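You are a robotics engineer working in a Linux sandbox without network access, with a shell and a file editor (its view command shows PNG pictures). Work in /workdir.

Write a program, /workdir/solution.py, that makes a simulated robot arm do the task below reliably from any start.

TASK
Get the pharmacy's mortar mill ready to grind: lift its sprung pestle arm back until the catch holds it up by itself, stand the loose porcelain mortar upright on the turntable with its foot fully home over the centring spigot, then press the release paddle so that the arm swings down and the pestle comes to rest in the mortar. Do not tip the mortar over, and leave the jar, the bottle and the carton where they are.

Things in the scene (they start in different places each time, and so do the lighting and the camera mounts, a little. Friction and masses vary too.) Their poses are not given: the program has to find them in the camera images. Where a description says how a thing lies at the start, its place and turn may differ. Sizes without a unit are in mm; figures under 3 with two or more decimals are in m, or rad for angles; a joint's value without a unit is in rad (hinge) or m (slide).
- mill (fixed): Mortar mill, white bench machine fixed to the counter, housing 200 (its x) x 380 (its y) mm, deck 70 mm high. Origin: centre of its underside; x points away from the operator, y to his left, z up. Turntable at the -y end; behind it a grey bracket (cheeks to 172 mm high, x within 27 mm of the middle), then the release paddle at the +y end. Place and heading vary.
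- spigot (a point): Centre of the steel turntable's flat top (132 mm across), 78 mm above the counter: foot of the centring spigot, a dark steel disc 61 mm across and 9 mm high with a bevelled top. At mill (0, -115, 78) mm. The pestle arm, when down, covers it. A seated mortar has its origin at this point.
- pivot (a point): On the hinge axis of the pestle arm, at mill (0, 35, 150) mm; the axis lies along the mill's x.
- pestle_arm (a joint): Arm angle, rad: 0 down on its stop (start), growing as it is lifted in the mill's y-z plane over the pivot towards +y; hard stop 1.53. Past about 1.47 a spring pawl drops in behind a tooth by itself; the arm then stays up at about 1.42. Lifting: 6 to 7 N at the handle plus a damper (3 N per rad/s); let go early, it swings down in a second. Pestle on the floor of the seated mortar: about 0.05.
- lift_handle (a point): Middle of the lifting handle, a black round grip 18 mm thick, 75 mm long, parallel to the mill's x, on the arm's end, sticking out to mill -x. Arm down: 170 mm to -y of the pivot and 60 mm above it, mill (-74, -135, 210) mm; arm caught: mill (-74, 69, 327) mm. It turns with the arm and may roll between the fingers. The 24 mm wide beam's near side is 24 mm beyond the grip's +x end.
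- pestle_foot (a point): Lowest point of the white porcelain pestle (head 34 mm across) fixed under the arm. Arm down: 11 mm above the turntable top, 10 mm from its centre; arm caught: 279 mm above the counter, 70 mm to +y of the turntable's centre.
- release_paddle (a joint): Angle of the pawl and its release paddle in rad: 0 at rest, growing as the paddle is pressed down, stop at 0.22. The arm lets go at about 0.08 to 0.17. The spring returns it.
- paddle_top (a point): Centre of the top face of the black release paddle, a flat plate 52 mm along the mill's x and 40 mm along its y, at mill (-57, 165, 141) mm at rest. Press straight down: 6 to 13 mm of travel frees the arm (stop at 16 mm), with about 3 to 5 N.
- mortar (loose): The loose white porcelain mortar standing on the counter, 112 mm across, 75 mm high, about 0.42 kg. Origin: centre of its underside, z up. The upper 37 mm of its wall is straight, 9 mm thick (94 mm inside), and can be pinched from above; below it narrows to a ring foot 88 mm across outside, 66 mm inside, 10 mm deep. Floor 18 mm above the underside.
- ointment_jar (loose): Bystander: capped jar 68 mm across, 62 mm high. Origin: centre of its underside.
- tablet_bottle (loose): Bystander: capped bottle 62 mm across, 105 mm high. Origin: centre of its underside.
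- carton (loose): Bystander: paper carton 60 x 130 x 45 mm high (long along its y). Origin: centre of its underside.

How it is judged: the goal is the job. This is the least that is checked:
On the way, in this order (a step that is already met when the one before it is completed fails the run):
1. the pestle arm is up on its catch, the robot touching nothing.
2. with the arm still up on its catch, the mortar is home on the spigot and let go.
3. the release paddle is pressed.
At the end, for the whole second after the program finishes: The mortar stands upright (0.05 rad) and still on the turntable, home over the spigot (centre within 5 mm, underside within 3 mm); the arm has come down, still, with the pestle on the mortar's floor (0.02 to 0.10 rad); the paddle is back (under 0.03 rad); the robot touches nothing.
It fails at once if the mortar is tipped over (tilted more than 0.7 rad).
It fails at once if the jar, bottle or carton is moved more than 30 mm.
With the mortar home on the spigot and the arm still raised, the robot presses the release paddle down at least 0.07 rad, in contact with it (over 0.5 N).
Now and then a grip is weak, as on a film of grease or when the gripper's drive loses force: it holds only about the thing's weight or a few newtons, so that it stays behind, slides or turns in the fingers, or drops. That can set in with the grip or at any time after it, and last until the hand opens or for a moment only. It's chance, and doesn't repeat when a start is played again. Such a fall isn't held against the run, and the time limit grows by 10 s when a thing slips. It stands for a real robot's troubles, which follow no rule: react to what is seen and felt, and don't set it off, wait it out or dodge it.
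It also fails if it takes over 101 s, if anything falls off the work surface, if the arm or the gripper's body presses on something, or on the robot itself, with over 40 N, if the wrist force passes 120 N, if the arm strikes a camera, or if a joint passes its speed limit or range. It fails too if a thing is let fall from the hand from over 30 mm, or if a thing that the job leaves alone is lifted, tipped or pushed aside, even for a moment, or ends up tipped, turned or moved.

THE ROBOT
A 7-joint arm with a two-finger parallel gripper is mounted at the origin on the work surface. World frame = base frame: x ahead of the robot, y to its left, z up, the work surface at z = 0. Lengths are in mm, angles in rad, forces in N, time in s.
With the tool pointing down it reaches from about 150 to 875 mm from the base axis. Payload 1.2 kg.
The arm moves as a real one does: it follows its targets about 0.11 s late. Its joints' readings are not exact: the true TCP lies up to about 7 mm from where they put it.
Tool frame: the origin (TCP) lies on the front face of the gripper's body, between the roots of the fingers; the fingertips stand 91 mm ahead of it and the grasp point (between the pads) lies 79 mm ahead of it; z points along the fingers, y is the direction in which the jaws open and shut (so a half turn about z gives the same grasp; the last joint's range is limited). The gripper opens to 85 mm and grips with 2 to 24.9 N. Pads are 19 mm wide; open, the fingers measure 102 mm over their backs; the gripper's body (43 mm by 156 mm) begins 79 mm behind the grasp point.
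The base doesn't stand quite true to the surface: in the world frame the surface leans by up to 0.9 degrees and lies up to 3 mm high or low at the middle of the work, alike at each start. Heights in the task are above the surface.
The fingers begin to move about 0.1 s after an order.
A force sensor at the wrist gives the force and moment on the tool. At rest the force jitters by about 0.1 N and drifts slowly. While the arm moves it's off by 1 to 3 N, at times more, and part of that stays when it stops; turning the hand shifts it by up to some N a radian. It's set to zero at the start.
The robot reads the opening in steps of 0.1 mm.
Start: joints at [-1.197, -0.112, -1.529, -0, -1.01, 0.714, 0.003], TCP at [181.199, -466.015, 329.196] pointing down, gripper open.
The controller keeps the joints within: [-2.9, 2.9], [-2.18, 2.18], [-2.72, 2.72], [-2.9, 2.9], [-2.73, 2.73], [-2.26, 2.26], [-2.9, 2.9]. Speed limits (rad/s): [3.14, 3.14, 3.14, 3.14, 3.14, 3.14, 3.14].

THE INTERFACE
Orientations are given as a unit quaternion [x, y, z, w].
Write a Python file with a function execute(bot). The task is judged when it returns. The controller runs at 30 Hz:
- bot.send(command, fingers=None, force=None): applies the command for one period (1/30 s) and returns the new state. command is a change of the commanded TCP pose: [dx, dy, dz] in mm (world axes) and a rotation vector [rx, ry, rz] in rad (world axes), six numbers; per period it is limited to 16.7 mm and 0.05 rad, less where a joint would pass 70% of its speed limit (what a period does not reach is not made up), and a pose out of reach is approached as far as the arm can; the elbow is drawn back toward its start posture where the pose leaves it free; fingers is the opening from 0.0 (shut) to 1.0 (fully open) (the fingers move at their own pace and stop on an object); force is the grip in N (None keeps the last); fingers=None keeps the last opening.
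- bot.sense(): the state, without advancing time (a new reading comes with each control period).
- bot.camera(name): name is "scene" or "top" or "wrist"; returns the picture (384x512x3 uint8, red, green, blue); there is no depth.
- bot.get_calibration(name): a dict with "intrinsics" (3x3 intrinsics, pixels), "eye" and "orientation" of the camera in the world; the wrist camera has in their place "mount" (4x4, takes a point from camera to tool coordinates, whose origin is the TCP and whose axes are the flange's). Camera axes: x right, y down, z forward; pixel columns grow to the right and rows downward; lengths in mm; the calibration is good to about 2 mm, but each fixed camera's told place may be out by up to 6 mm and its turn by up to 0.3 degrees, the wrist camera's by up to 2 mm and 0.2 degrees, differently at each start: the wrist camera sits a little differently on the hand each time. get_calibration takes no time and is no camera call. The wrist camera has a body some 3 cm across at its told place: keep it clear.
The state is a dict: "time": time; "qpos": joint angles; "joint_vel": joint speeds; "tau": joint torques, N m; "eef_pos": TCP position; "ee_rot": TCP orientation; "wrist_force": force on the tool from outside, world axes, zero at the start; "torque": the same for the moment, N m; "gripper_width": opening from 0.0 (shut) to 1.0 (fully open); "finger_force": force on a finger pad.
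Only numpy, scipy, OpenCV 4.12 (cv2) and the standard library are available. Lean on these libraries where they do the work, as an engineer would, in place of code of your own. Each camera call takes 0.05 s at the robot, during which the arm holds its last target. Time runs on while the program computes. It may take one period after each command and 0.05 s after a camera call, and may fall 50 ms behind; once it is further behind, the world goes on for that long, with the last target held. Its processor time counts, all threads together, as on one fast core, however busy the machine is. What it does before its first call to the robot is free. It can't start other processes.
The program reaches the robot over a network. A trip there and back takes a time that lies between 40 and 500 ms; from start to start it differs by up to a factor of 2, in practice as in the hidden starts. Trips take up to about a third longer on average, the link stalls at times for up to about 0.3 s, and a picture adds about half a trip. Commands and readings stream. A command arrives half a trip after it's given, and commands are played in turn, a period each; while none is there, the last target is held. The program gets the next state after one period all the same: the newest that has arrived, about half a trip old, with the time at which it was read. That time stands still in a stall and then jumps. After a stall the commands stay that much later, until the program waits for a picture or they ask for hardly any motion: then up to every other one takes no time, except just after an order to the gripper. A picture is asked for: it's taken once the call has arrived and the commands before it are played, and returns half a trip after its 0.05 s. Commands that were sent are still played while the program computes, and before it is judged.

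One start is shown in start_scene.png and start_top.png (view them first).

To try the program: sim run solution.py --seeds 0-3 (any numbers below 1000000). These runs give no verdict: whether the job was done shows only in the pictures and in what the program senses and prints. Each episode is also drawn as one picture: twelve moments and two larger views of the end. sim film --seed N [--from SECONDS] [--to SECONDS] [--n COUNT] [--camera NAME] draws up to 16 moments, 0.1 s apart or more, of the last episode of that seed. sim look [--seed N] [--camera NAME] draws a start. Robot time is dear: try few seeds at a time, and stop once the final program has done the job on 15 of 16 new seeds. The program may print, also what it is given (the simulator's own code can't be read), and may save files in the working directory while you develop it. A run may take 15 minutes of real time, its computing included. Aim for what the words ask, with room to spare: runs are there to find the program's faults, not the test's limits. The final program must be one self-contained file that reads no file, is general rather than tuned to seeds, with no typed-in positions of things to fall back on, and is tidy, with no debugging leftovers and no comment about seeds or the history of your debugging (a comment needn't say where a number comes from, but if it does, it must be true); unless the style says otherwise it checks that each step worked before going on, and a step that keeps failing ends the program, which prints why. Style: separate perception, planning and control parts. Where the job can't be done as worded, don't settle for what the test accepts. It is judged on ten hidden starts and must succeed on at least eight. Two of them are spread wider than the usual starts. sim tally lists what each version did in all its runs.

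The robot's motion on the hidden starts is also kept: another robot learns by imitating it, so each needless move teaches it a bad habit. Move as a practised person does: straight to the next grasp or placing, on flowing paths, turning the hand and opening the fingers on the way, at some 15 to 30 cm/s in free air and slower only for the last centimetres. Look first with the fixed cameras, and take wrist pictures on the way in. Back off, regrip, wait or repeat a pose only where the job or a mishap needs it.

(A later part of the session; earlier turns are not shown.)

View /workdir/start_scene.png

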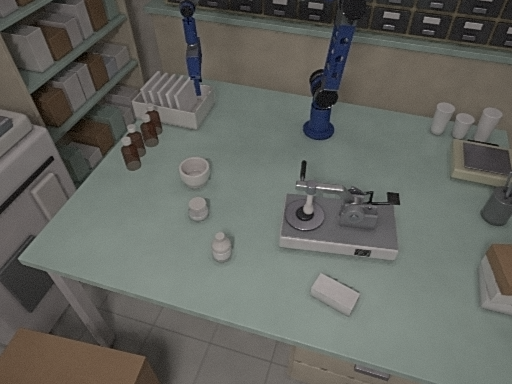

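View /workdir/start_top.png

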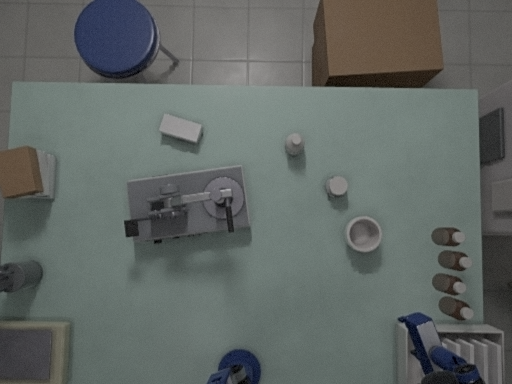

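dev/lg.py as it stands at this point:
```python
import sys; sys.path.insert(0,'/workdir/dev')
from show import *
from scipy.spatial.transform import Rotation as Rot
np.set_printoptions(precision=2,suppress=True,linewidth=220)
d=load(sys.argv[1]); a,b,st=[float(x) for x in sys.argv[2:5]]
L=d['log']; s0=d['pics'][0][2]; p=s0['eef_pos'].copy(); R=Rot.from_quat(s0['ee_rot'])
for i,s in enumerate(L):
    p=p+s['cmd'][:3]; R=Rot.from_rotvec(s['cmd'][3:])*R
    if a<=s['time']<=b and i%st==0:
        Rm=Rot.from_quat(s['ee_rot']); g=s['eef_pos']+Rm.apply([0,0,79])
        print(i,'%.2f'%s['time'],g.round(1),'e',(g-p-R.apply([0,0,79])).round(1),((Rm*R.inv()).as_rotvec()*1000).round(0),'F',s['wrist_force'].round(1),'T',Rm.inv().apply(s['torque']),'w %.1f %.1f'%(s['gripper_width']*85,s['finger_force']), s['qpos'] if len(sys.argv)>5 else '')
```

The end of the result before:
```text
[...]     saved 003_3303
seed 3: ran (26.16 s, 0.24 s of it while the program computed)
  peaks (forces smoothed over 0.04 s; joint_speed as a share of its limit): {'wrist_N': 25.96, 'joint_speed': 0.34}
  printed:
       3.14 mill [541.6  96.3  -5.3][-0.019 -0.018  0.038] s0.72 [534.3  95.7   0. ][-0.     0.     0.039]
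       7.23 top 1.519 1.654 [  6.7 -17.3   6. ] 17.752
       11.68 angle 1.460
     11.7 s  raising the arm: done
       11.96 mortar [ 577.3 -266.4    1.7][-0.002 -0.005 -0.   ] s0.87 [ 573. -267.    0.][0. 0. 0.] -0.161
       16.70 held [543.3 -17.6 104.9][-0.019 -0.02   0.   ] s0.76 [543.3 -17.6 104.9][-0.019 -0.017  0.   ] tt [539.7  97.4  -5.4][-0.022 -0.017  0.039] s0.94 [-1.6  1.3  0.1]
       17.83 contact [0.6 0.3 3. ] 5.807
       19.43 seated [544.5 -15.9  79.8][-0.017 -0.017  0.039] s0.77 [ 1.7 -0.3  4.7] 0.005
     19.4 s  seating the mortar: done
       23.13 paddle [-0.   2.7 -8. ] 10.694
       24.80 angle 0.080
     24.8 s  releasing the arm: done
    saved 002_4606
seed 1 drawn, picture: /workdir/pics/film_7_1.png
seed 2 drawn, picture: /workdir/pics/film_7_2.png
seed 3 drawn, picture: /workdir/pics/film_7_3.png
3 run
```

```bash
cd /workdir; python3 dev/lg.py 3 4.6 8.8 3; echo; python3 dev/lg.py 3 16.8 18.3 2; echo;  python3 dev/lg.py 3 21.8 24 1; sim film --seed 2 --from 22.3 --to 24.6 --n 12
```

View /workdir/pics/film_7_2.png

```text
120 4.61 [448.1  -5.6 201.7] e [ 1.  -1.1  2.3] [-5. -6. -3.] F [0.  0.3 0.8] T [ 0.31 -0.01 -0.  ] w 47.2 0.0 
123 4.71 [448.2  -6.7 201.6] e [ 1.1 -2.2  2.2] [-5. -6. -5.] F [0.1 0.1 0.6] T [ 0.32 -0.03 -0.  ] w 35.9 0.0 
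126 4.81 [448.2  -6.5 201.6] e [ 1.1 -2.   2.2] [-5. -6. -5.] F [0.3 0.9 0. ] T [ 0.3  -0.01 -0.01] w 23.0 0.0 
129 4.90 [448.5  -5.  202.8] e [ 1.4 -0.4  3.3] [-3. -8. -3.] F [0.3 1.2 2.6] T [-0.11 -0.04 -0.02] w 17.5 24.9 
132 5.01 [448.5  -5.  202.8] e [ 1.3 -1.   1.8] [ 4. -9. -3.] F [0.7 1.4 3.2] T [-0.24 -0.08 -0.02] w 17.5 24.9 
135 5.11 [448.5  -5.  202.7] e [ 0.8 -3.8 -4.7] [ 31. -15.  -3.] F [0.6 0.7 4.2] T [-0.27 -0.07 -0.02] w 17.5 24.9 
138 5.21 [448.4  -5.  202.7] e [ -0.4  -9.9 -17.4] [ 81. -24.  -5.] F [1.9 1.9 3. ] T [-0.44 -0.32 -0.09] w 17.5 24.9 
141 5.32 [448.5  -4.7 203.8] e [ -2.1 -18.4 -32.1] [117. -29.  -8.] F [ 2.5  1.  -6.8] T [ 0.33 -0.43 -0.18] w 17.5 25.0 
144 5.41 [449.1  -1.4 212.3] e [ -3.6 -25.9 -39. ] [141. -32.  -9.] F [ 0.8 -1.3 -6.6] T [ 0.85 -0.42 -0.22] w 17.5 25.0 
147 5.51 [450.4   5.2 226.6] e [ -4.8 -31.6 -38.8] [145. -31.  -8.] F [-0.9 -4.2 -7.2] T [ 1.39 -0.32 -0.22] w 17.5 25.0 
150 5.61 [452.   13.9 241.5] e [ -6.  -36.7 -36.6] [143. -30.  -8.] F [ 0.1 -5.9 -7. ] T [ 1.93 -0.38 -0.23] w 17.5 25.0 
153 5.72 [454.1  24.9 256.7] e [ -7.  -40.6 -32.5] [133. -27.  -9.] F [ 1.9 -9.1 -7.1] T [ 2.37 -0.57 -0.25] w 17.5 25.0 
156 5.81 [456.3  36.5 269.9] e [ -8.1 -45.  -28.8] [138. -29. -10.] F [ 1.8 -9.  -7.5] T [ 2.31 -0.65 -0.19] w 17.6 24.9 
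159 5.91 [459.   50.3 282.7] e [ -8.9 -48.2 -23.7] [137. -29. -10.] F [  1.9 -11.2  -4.5] T [ 2.32 -0.66 -0.19] w 17.6 24.9 
162 6.02 [462.1  66.3 294.5] e [ -9.5 -49.7 -17.7] [130. -27. -10.] F [  1.1 -10.8  -3.5] T [ 2.33 -0.67 -0.2 ] w 17.6 24.9 
165 6.11 [465.   80.9 303. ] e [-10.5 -53.2 -13.1] [135. -26. -11.] F [  1.9 -11.1  -2. ] T [ 2.26 -0.82 -0.21] w 17.6 24.9 
168 6.21 [468.2  97.3 310.4] e [-11.1 -55.2  -7.6] [134. -25. -12.] F [  1.1 -11.4  -0.5] T [ 2.34 -0.74 -0.23] w 17.6 24.9 
171 6.30 [471.3 113.1 315.7] e [-11.8 -57.3  -2.4] [137. -24. -13.] F [  1.8 -12.    1.3] T [ 2.36 -0.66 -0.22] w 17.6 24.9 
174 6.41 [475.2 132.3 319.8] e [-11.2 -53.2   3. ] [116. -19. -14.] F [  0.1 -11.9   3.2] T [ 2.4  -0.55 -0.22] w 17.6 24.9 
177 6.51 [478.8 150.2 321.7] e [ -9.9 -46.    6.5] [ 88. -13. -15.] F [  0.1 -11.    6.2] T [ 2.41 -0.45 -0.21] w 17.6 24.9 
180 6.62 [482.5 168.3 321.7] e [ -7.8 -35.4   8.2] [ 55.  -7. -14.] F [-0.4 -9.6  6.4] T [ 2.2  -0.34 -0.18] w 17.6 24.9 
183 6.71 [484.9 179.8 320.8] e [ -6.8 -30.5   9.1] [ 42.  -6. -13.] F [ 1.  -7.4  6.3] T [ 2.06 -0.33 -0.16] w 17.6 24.9 
186 6.81 [486.8 188.9 319.4] e [ -6.4 -27.9   9.8] [ 37.  -5. -12.] F [ 1.1 -6.3  7.4] T [ 1.87 -0.28 -0.15] w 17.6 24.9 
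189 6.91 [488.3 196.3 318. ] e [ -6.2 -27.   10.7] [ 36.  -6. -12.] F [-0.3 -6.1  7. ] T [ 1.84 -0.31 -0.16] w 17.6 24.9 
192 7.00 [489.5 202.1 316.5] e [ -6.4 -27.5  11.9] [ 38.  -6. -12.] F [ 0.4 -6.3  7. ] T [ 1.83 -0.26 -0.15] w 17.6 24.9 
195 7.10 [490.9 208.8 314.6] e [ -6.2 -26.2  12.3] [ 34.  -5. -12.] F [-0.3 -5.6  7.5] T [ 1.82 -0.22 -0.15] w 17.6 24.9 
198 7.22 [490.8 209.  314.2] e [ -6.4 -26.4  12.2] [ -9.   8. -22.] F [ -0.9 -17.   10. ] T [ 3.16 -0.69 -0.27] w 17.8 25.0 
201 7.31 [490.8 208.8 313.9] e [ -6.3 -26.3  11.8] [-39.  17. -30.] F [ -1.3 -21.   13.4] T [ 4.03 -0.82 -0.3 ] w 17.8 25.0 
204 7.41 [490.7 208.7 313.9] e [ -5.5 -22.2  10.4] [-64.  24. -33.] F [ -2.4 -20.5  12.5] T [ 3.93 -0.71 -0.32] w 17.8 25.0 
207 7.50 [490.8 208.7 313.9] e [ -3.5 -13.1   7.4] [-102.   33.  -33.] F [ -2.4 -21.   11.8] T [ 3.93 -0.68 -0.33] w 17.8 25.0 
210 7.61 [490.8 208.7 314. ] e [-1.2 -2.9  4. ] [-124.   36.  -29.] F [ -1.7 -14.5  11.4] T [ 3.29 -0.31 -0.26] w 17.8 24.9 
213 7.71 [491.  209.  314.3] e [1.2 7.3 1. ] [-115.   30.  -18.] F [-2.1 -4.2  8.1] T [ 1.76  0.18 -0.12] w 17.6 24.8 
216 7.81 [490.  204.  316.2] e [1.5 8.5 0.8] [-93.  21. -10.] F [-1.7 -3.1  6.1] T [ 1.31  0.06 -0.05] w 17.6 24.8 
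219 7.92 [488.1 194.9 318.6] e [-0.1  0.6  2.8] [-53.  12.  -9.] F [-1.3 -3.4  2.5] T [ 0.74  0.09 -0.03] w 17.6 24.8 
222 8.01 [488.  194.  318.6] e [-0.2 -0.2  2.8] [-18.   3.  -4.] F [0.6 1.3 1.5] T [ 0.31 -0.   -0.  ] w 17.6 24.9 
225 8.11 [488.  193.9 318.6] e [-0.2 -0.3  2.8] [-6. -2. -2.] F [0.5 2.5 2.9] T [ 0.27  0.08 -0.  ] w 17.6 24.9 
228 8.21 [489.6 195.2 317.3] e [1.3 1.  1.5] [-1. -6.  7.] F [-0.1  1.4 -0.2] T [-0.15 -0.   -0.01] w 20.5 0.0 
231 8.31 [489.5 194.9 316.8] e [1.2 0.5 0.6] [-2. -5.  7.] F [ 0.1  1.4 -0.7] T [-0.15 -0.01 -0.  ] w 31.8 0.0 
234 8.41 [489.  194.7 316.8] e [ 0.5 -0.6 -2. ] [-2. -3.  7.] F [ 0.3  1.2 -0.1] T [-0.16  0.03 -0.01] w 40.6 0.0 
237 8.50 [488.8 194.3 317. ] e [-0.  -3.2 -8.3] [-3. -3.  6.] F [ 0.3  1.  -0.5] T [-0.16  0.   -0.01] w 37.7 0.0 
240 8.61 [487.9 193.7 318.5] e [ -1.6  -7.2 -16.3] [-6.  0.  4.] F [ 0.1  0.8 -1.5] T [-0.17  0.01 -0.  ] w 36.2 0.0 
243 8.70 [488.5 194.8 325.6] e [ -1.4  -8.8 -19.3] [-6. -3.  3.] F [ 0.2  0.9 -0.8] T [-0.14 -0.   -0.01] w 36.1 0.0 

468 16.97 [501.2 -51.  137.5] e [ 0.8 -1.1  8.4] [-5. -6.  1.] F [ 0.5  0.5 -4.6] T [ 0.2  -0.   -0.01] w 10.6 24.0 
470 17.03 [501.  -51.  136.7] e [ 0.6 -1.1  9.3] [-5. -5.  0.] F [ 0.3  0.6 -5. ] T [ 0.22  0.02 -0.01] w 10.6 24.0 
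472 17.11 [501.5 -51.  136.1] e [ 1.1 -1.1 10.3] [-6. -6.  5.] F [ 0.   0.8 -3.2] T [ 0.17  0.01 -0.01] w 10.6 23.9 
474 17.18 [502.  -51.1 135.2] e [ 1.6 -1.2 11.1] [-6. -7.  8.] F [-0.5 -0.  -1.5] T [ 0.11  0.05 -0.02] w 10.6 23.9 
476 17.23 [502.1 -51.2 134.5] e [ 1.7 -1.3 11.6] [-6. -8.  7.] F [-0.4  0.2  0. ] T [ 0.1   0.11 -0.03] w 10.6 23.9 
478 17.30 [502.4 -51.2 133.6] e [ 2.  -1.4 11.1] [-6. -8.  6.] F [-1.3 -0.2  4.6] T [ 0.1   0.28 -0.06] w 10.6 23.9 
480 17.36 [502.4 -51.3 133.6] e [ 1.7 -1.5  9.3] [-6. -9.  6.] F [-2.5 -0.   9.6] T [ 0.17  0.51 -0.06] w 10.6 23.9 
482 17.43 [502.4 -51.2 133.5] e [ 1.  -1.6  5.7] [-6. -9.  6.] F [-3.7 -0.1 13.7] T [ 0.25  0.73 -0.06] w 10.6 23.9 
484 17.50 [502.4 -51.2 133.5] e [ 0.8 -1.7  4.3] [-6. -9.  6.] F [-4.3  0.2 16.3] T [ 0.3   0.9  -0.06] w 10.6 23.9 
486 17.57 [502.4 -51.3 133.5] e [ 0.8 -1.8  4.3] [-6. -9.  6.] F [-4.9  0.3 17.1] T [ 0.33  0.96 -0.06] w 10.6 23.9 
488 17.63 [502.4 -51.3 133.4] e [ 0.7 -1.8  4.2] [-6. -9.  5.] F [-4.8  0.1 16.2] T [ 0.31  0.94 -0.07] w 10.6 23.9 
490 17.71 [502.4 -51.3 133.5] e [ 0.7 -1.8  4.3] [-6. -8.  5.] F [-3.1 -0.5  9.3] T [ 0.22  0.66 -0.07] w 10.6 23.9 
492 17.76 [502.4 -51.2 133.6] e [ 0.7 -1.7  4.4] [-6. -8.  5.] F [-2.4  0.   8.6] T [ 0.2   0.56 -0.07] w 10.6 23.9 
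494 17.84 [503.7 -50.9 132.8] e [ 2.1 -1.4  3.6] [ -5. -11.   3.] F [0.2 1.4 0.1] T [-0.04  0.01  0.  ] w 13.3 0.0 
496 17.90 [505.3 -50.4 132.3] e [ 3.6 -0.9  2.9] [ -5. -15.   4.] F [0.7 0.9 0.1] T [-0.03 -0.08 -0.  ] w 19.7 0.0 
498 17.97 [503.5 -50.  131.7] e [ 1.9 -0.5  1.1] [-5. -9.  4.] F [ 0.2  0.8 -0.1] T [-0.01  0.   -0.01] w 27.9 0.0 
500 18.03 [502.6 -50.  131.4] e [ 1.  -0.5 -2.5] [-5. -5.  3.] F [0.1 0.5 0.2] T [-0.01  0.02 -0.  ] w 33.9 0.0 
502 18.10 [503.  -50.3 131.3] e [ 1.4 -0.8 -8.6] [-5. -7.  2.] F [0.2 1.2 0. ] T [-0.01 -0.   -0.01] w 35.5 0.0 
504 18.17 [503.7 -50.3 131.2] e [  2.1  -0.7 -17.2] [-5. -9.  3.] F [0.6 0.8 0.2] T [-0.02 -0.   -0.  ] w 35.9 0.0 
506 18.24 [502.4 -50.1 131.2] e [  0.8  -0.6 -27.4] [-4. -5.  3.] F [0.9 1.3 0.1] T [-0.01 -0.   -0.01] w 35.9 0.0 
508 18.30 [500.5 -50.2 132.2] e [ -1.1  -0.7 -36.6] [-4.  2.  2.] F [-0.1  1.  -0.3] T [ 0.01 -0.01  0.  ] w 36.1 0.0 

607 21.82 [517.  288.1 166.2] e [-7.   0.9 16.4] [-4. -7. -1.] F [ 1.1  0.2 -0.6] T [-0.14 -0.04 -0.01] w 0.4 0.0 
608 21.86 [519.9 287.8 162.1] e [-4.1  0.5 12.4] [-3. -7.  1.] F [ 0.9  0.7 -0.2] T [-0.17 -0.03  0.  ] w 0.4 0.0 
609 21.89 [521.5 287.2 159.5] e [-2.5 -0.1 10.2] [-4. -6.  1.] F [ 0.9  0.5 -0. ] T [-0.16 -0.02 -0.01] w 0.4 0.0 
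610 21.93 [523.  286.9 157.4] e [-1.1 -0.4  8.7] [-3. -6.  1.] F [ 0.3  0.5 -0.6] T [-0.14 -0.01 -0.  ] w 0.4 0.0 
611 21.96 [523.8 287.  156.5] e [-0.3 -0.2  8.8] [-3. -6.  2.] F [ 0.2  0.6 -0.4] T [-0.16 -0.02 -0.  ] w 0.4 0.0 
612 21.99 [524.5 287.3 155.7] e [0.5 0.1 9.3] [-2. -7.  2.] F [ 0.5  1.  -0.5] T [-0.16 -0.01 -0.01] w 0.4 0.0 
613 22.03 [525.  287.4 155.1] e [ 0.9  0.3 10. ] [-2. -8.  3.] F [ 0.2  1.  -0.3] T [-0.15  0.   -0.  ] w 0.4 0.0 
614 22.06 [525.1 287.5 154.9] e [ 1.1  0.3 11.1] [-2. -8.  3.] F [ 0.4  0.9 -0.6] T [-0.15  0.    0.  ] w 0.4 0.0 
615 22.09 [525.4 287.6 154.7] e [ 1.3  0.5 12.2] [-1. -8.  3.] F [ 0.4  0.7 -0.3] T [-0.15 -0.01  0.  ] w 0.4 0.0 
616 22.12 [525.6 287.7 154.5] e [ 1.5  0.6 13.4] [-1. -9.  3.] F [0.1 1.3 0.1] T [-0.15  0.01  0.  ] w 0.4 0.0 
617 22.17 [526.  287.8 154. ] e [ 2.   0.8 14.3] [ -1. -10.   4.] F [-0.2  1.1  0.3] T [-0.15  0.   -0.01] w 0.4 0.0 
618 22.19 [526.1 287.9 153.4] e [ 2.   0.9 15. ] [ -0. -10.   4.] F [-0.1  1.5  0.1] T [-0.14 -0.01 -0.  ] w 0.4 0.0 
619 22.23 [526.1 287.8 152.4] e [ 2.   0.8 15.3] [-1. -9.  4.] F [0.  1.7 3.3] T [-0.15  0.04  0.  ] w 0.4 1.9 
620 22.27 [526.2 288.  151.5] e [ 2.1  1.  15.7] [-0. -9.  7.] F [-0.1  1.7  3.8] T [-0.06  0.06 -0.  ] w 0.4 1.9 
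621 22.29 [526.1 288.2 150.8] e [ 2.   1.2 16.4] [ -0. -10.   8.] F [-0.   1.7  4. ] T [-0.    0.01 -0.01] w 0.4 1.9 
622 22.32 [526.2 288.4 149.5] e [ 2.1  1.4 16.4] [ -1. -10.   7.] F [0.4 1.2 4.6] T [ 0.02 -0.04 -0.  ] w 0.4 2.1 
623 22.36 [526.2 288.6 148.1] e [ 2.1  1.7 16.3] [ -1. -11.   6.] F [0.6 1.5 4.4] T [ 0.01 -0.09 -0.01] w 0.4 2.3 
624 22.39 [526.3 288.7 146.6] e [ 2.1  1.9 16.1] [ -0. -12.   7.] F [1.1 1.3 4.9] T [-0.04 -0.08 -0.01] w 0.4 2.4 
625 22.43 [526.3 289.  144.4] e [ 2.2  2.2 15.3] [  0. -12.   7.] F [0.5 1.6 1.9] T [-0.21 -0.12  0.01] w 0.4 0.9 
626 22.46 [526.1 289.  142.6] e [ 1.9  2.2 14.9] [ -0. -11.   8.] F [0.8 1.7 0.4] T [-0.24 -0.08 -0.  ] w 0.4 0.1 
627 22.49 [525.1 288.4 140.2] e [ 0.9  1.6 13.8] [-2. -8.  7.] F [0.1 1.9 1.7] T [-0.35 -0.22  0.  ] w 0.4 1.5 
628 22.52 [525.2 288.5 138.5] e [ 1.   1.8 13.4] [-2. -9.  8.] F [1.  2.3 1.9] T [-0.21 -0.18 -0.  ] w 0.4 1.3 
629 22.56 [525.2 288.5 137.1] e [ 1.   1.8 13.4] [-3. -9.  8.] F [1.4 1.9 2.3] T [-0.22 -0.18 -0.  ] w 0.4 1.4 
630 22.58 [525.2 288.5 136.2] e [ 1.   1.8 13.7] [-3. -9.  8.] F [1.6 1.5 2.4] T [-0.22 -0.21 -0.  ] w 0.4 1.4 
631 22.62 [525.2 288.5 134.8] e [ 1.   1.8 13.7] [-3. -9.  8.] F [1.5 1.8 2.8] T [-0.21 -0.24  0.  ] w 0.4 1.5 
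632 22.66 [525.3 288.4 134.2] e [ 1.1  1.8 14.4] [-3. -8.  8.] F [0.3 2.8 9. ] T [0.08 0.08 0.  ] w 0.4 4.4 
633 22.69 [525.3 288.4 134.1] e [ 1.1  1.8 15.7] [-2. -9.  7.] F [ 0.4  3.3 10.6] T [ 0.02  0.1  -0.01] w 0.4 5.5 
634 22.73 [525.3 288.5 134. ] e [ 1.1  1.9 15.6] [-3. -8.  8.] F [-0.3  3.3 11.6] T [0.12 0.09 0.  ] w 0.4 5.6 
635 22.76 [525.3 288.4 133.9] e [ 1.1  1.9 15.5] [-3. -8.  9.] F [-0.4  3.6 15.1] T [ 0.2   0.17 -0.01] w 0.4 7.6 
636 22.79 [525.3 288.4 133.9] e [ 1.1  1.9 15.4] [-3. -8.  9.] F [-0.7  3.8 17.5] T [ 0.31  0.18 -0.  ] w 0.4 8.8 
637 22.82 [525.3 288.4 133.8] e [ 1.1  1.8 15.3] [-3. -8.  9.] F [-0.4  4.4 19.1] T [0.36 0.23 0.  ] w 0.4 9.8 
638 22.86 [525.4 288.4 133.7] e [ 1.2  1.8 15.2] [-2. -8. 10.] F [-1.3  4.5 21.8] T [ 0.53  0.33 -0.02] w 0.4 11.0 
639 22.89 [525.4 288.4 133.6] e [ 1.2  1.8 14.8] [-2. -8. 11.] F [-1.7  4.  23.6] T [ 0.65  0.4  -0.01] w 0.4 11.8 
640 22.93 [525.4 288.4 133.6] e [ 1.2  1.8 14.3] [-2. -9. 10.] F [-1.9  4.4 24.9] T [ 0.74  0.47 -0.02] w 0.4 12.6 
641 22.95 [525.4 288.4 133.6] e [ 1.2  1.8 13.4] [-2. -8. 11.] F [-1.8  4.5 25.1] T [ 0.76  0.48 -0.01] w 0.4 12.6 
642 23.00 [525.4 288.4 133.6] e [ 1.2  1.7 12. ] [-2. -9. 11.] F [-2.4  4.1 25.6] T [ 0.79  0.51 -0.  ] w 0.4 12.7 
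643 23.02 [525.4 288.4 133.6] e [ 1.2  1.7 10.1] [-2. -8. 11.] F [-2.3  4.4 25.7] T [ 0.8   0.52 -0.01] w 0.4 12.8 
644 23.06 [525.4 288.5 133.6] e [1.2 1.7 7.8] [-2. -8. 11.] F [-2.4  4.  25.6] T [ 0.8   0.52 -0.01] w 0.4 12.7 
645 23.09 [525.4 288.4 133.6] e [1.2 1.6 5.1] [-2. -8. 11.] F [-2.1  4.2 25.6] T [ 0.81  0.52 -0.  ] w 0.4 12.8 
646 23.12 [525.4 288.4 133.6] e [1.3 1.5 1.9] [-2. -8. 11.] F [-2.5  4.3 25.9] T [ 0.79  0.52 -0.01] w 0.4 12.7 
647 23.16 [525.4 288.4 133.6] e [ 1.3  1.5 -1.4] [-2. -8. 11.] F [-2.2  4.2 25.2] T [ 0.77  0.49 -0.  ] w 0.4 12.6 
648 23.20 [525.4 288.4 133.7] e [ 1.3  1.4 -4.9] [-2. -8. 11.] F [-1.5  4.3 21.2] T [ 0.56  0.38 -0.01] w 0.4 10.6 
649 23.23 [525.3 288.4 133.8] e [ 1.3  1.3 -8.5] [-2. -8. 11.] F [-0.7  4.  17.3] T [ 0.36  0.25 -0.01] w 0.4 8.7 
650 23.26 [525.3 288.4 133.9] e [  1.3   1.2 -12. ] [-2. -8. 10.] F [-0.5  3.8 13.8] T [ 0.18  0.14 -0.  ] w 0.4 7.1 
651 23.29 [525.3 288.4 134.1] e [  1.3   1.1 -15.5] [-2. -9.  8.] F [-0.1  3.4 10.3] T [ 0.03  0.1  -0.01] w 0.4 5.1 
652 23.32 [525.3 288.5 134.3] e [  1.3   1.1 -18.9] [-2. -8.  8.] F [0.4 2.9 4.4] T [-0.16 -0.05 -0.01] w 0.4 2.3 
653 23.35 [525.2 288.5 134.4] e [  1.2   1.1 -22.5] [-2. -8.  7.] F [1.1 3.  2.1] T [-0.36 -0.16  0.01] w 0.4 1.5 
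654 23.38 [525.3 288.4 135.4] e [  1.3   0.9 -25.2] [-2. -7.  8.] F [1.4 3.1 1.5] T [-0.36 -0.17  0.  ] w 0.4 1.3 
655 23.43 [525.2 288.4 138.8] e [  1.3   0.9 -25.5] [-3. -5.  8.] F [2.  2.9 1.1] T [-0.41 -0.25  0.  ] w 0.4 1.2 
656 23.47 [525.1 288.3 142.1] e [  1.2   0.6 -25.7] [-4. -5.  8.] F [1.9 2.7 1.4] T [-0.41 -0.31  0.  ] w 0.4 1.1 
657 23.49 [525.  288.1 144.9] e [  1.1   0.4 -26.3] [-4. -4.  7.] F [2.1 2.4 1.4] T [-0.37 -0.33  0.01] w 0.4 0.9 
658 23.52 [524.5 287.4 149. ] e [  0.6  -0.4 -25.4] [-5. -2.  6.] F [1.1 2.3 1.3] T [-0.28 -0.25  0.  ] w 0.4 0.8 
659 23.56 [523.6 286.3 153.1] e [ -0.3  -1.5 -24.1] [-7.  0.  5.] F [ 2.4  1.8 -0.1] T [-0.23 -0.13  0.  ] w 0.4 0.1 
660 23.59 [520.8 284.1 157.1] e [ -3.   -3.8 -22.5] [-13.   8.   2.] F [0.1 0.6 0.4] T [-0.07  0.08 -0.01] w 0.4 0.0 
661 23.62 [519.7 283.  160.7] e [ -4.1  -5.  -20.7] [-15.  12.   1.] F [-1.1  0.7 -0.3] T [-0.06  0.1  -0.01] w 0.4 0.0 
662 23.66 [521.7 283.7 164.1] e [ -2.1  -4.2 -18.7] [-11.   7.   1.] F [ 0.5  1.3 -1. ] T [-0.18 -0.02 -0.01] w 0.4 0.0 
663 23.69 [523.4 284.  168. ] e [ -0.5  -4.  -15.8] [-9.  3.  1.] F [0.8 1.6 0.1] T [-0.2  -0.05 -0.01] w 0.4 0.0 
664 23.73 [523.6 283.3 172. ] e [ -0.2  -4.7 -12.4] [-9.  3. -1.] F [-0.1  0.9  0. ] T [-0.14  0.01 -0.01] w 0.4 0.0 
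665 23.76 [524.1 282.9 175.4] e [ 0.2 -5.1 -9.2] [-9.  2. -2.] F [-0.3  1.5  0.1] T [-0.14  0.01 -0.01] w 0.4 0.0 
666 23.79 [525.1 282.6 178.4] e [ 1.3 -5.5 -6.3] [-7.  0. -3.] F [0.3 1.4 0.7] T [-0.16 -0.01 -0.  ] w 0.4 0.0 
667 23.82 [525.7 282.5 181.1] e [ 1.8 -5.5 -3.7] [-7. -2. -3.] F [0.7 0.2 0.5] T [-0.11 -0.05 -0.  ] w 0.4 0.0 
668 23.86 [525.4 283.2 183. ] e [ 1.6 -4.8 -1.7] [-6. -2. -2.] F [0.2 1.4 0.2] T [-0.17  0.03 -0.  ] w 0.4 0.0 
669 23.89 [525.4 283.8 184.4] e [ 1.6 -4.2 -0.3] [-6. -3. -2.] F [0.  1.5 0.1] T [-0.15  0.01 -0.  ] w 0.4 0.0 
670 23.93 [525.4 284.2 185.5] e [ 1.6 -3.8  0.7] [-5. -3. -1.] F [-0.1  0.9 -0.3] T [-0.14 -0.02 -0.01] w 0.4 0.0 
671 23.97 [525.3 284.6 186.2] e [ 1.5 -3.4  1.4] [-5. -3. -0.] F [-0.1  1.  -0.6] T [-0.14 -0.01 -0.01] w 0.4 0.0 
672 24.00 [525.1 284.8 186.4] e [ 1.3 -3.2  1.7] [-5. -3.  0.] F [-0.   1.3 -0.4] T [-0.16 -0.   -0.  ] w 0.4 0.0 
picture: /workdir/pics/part_0_2.png
```

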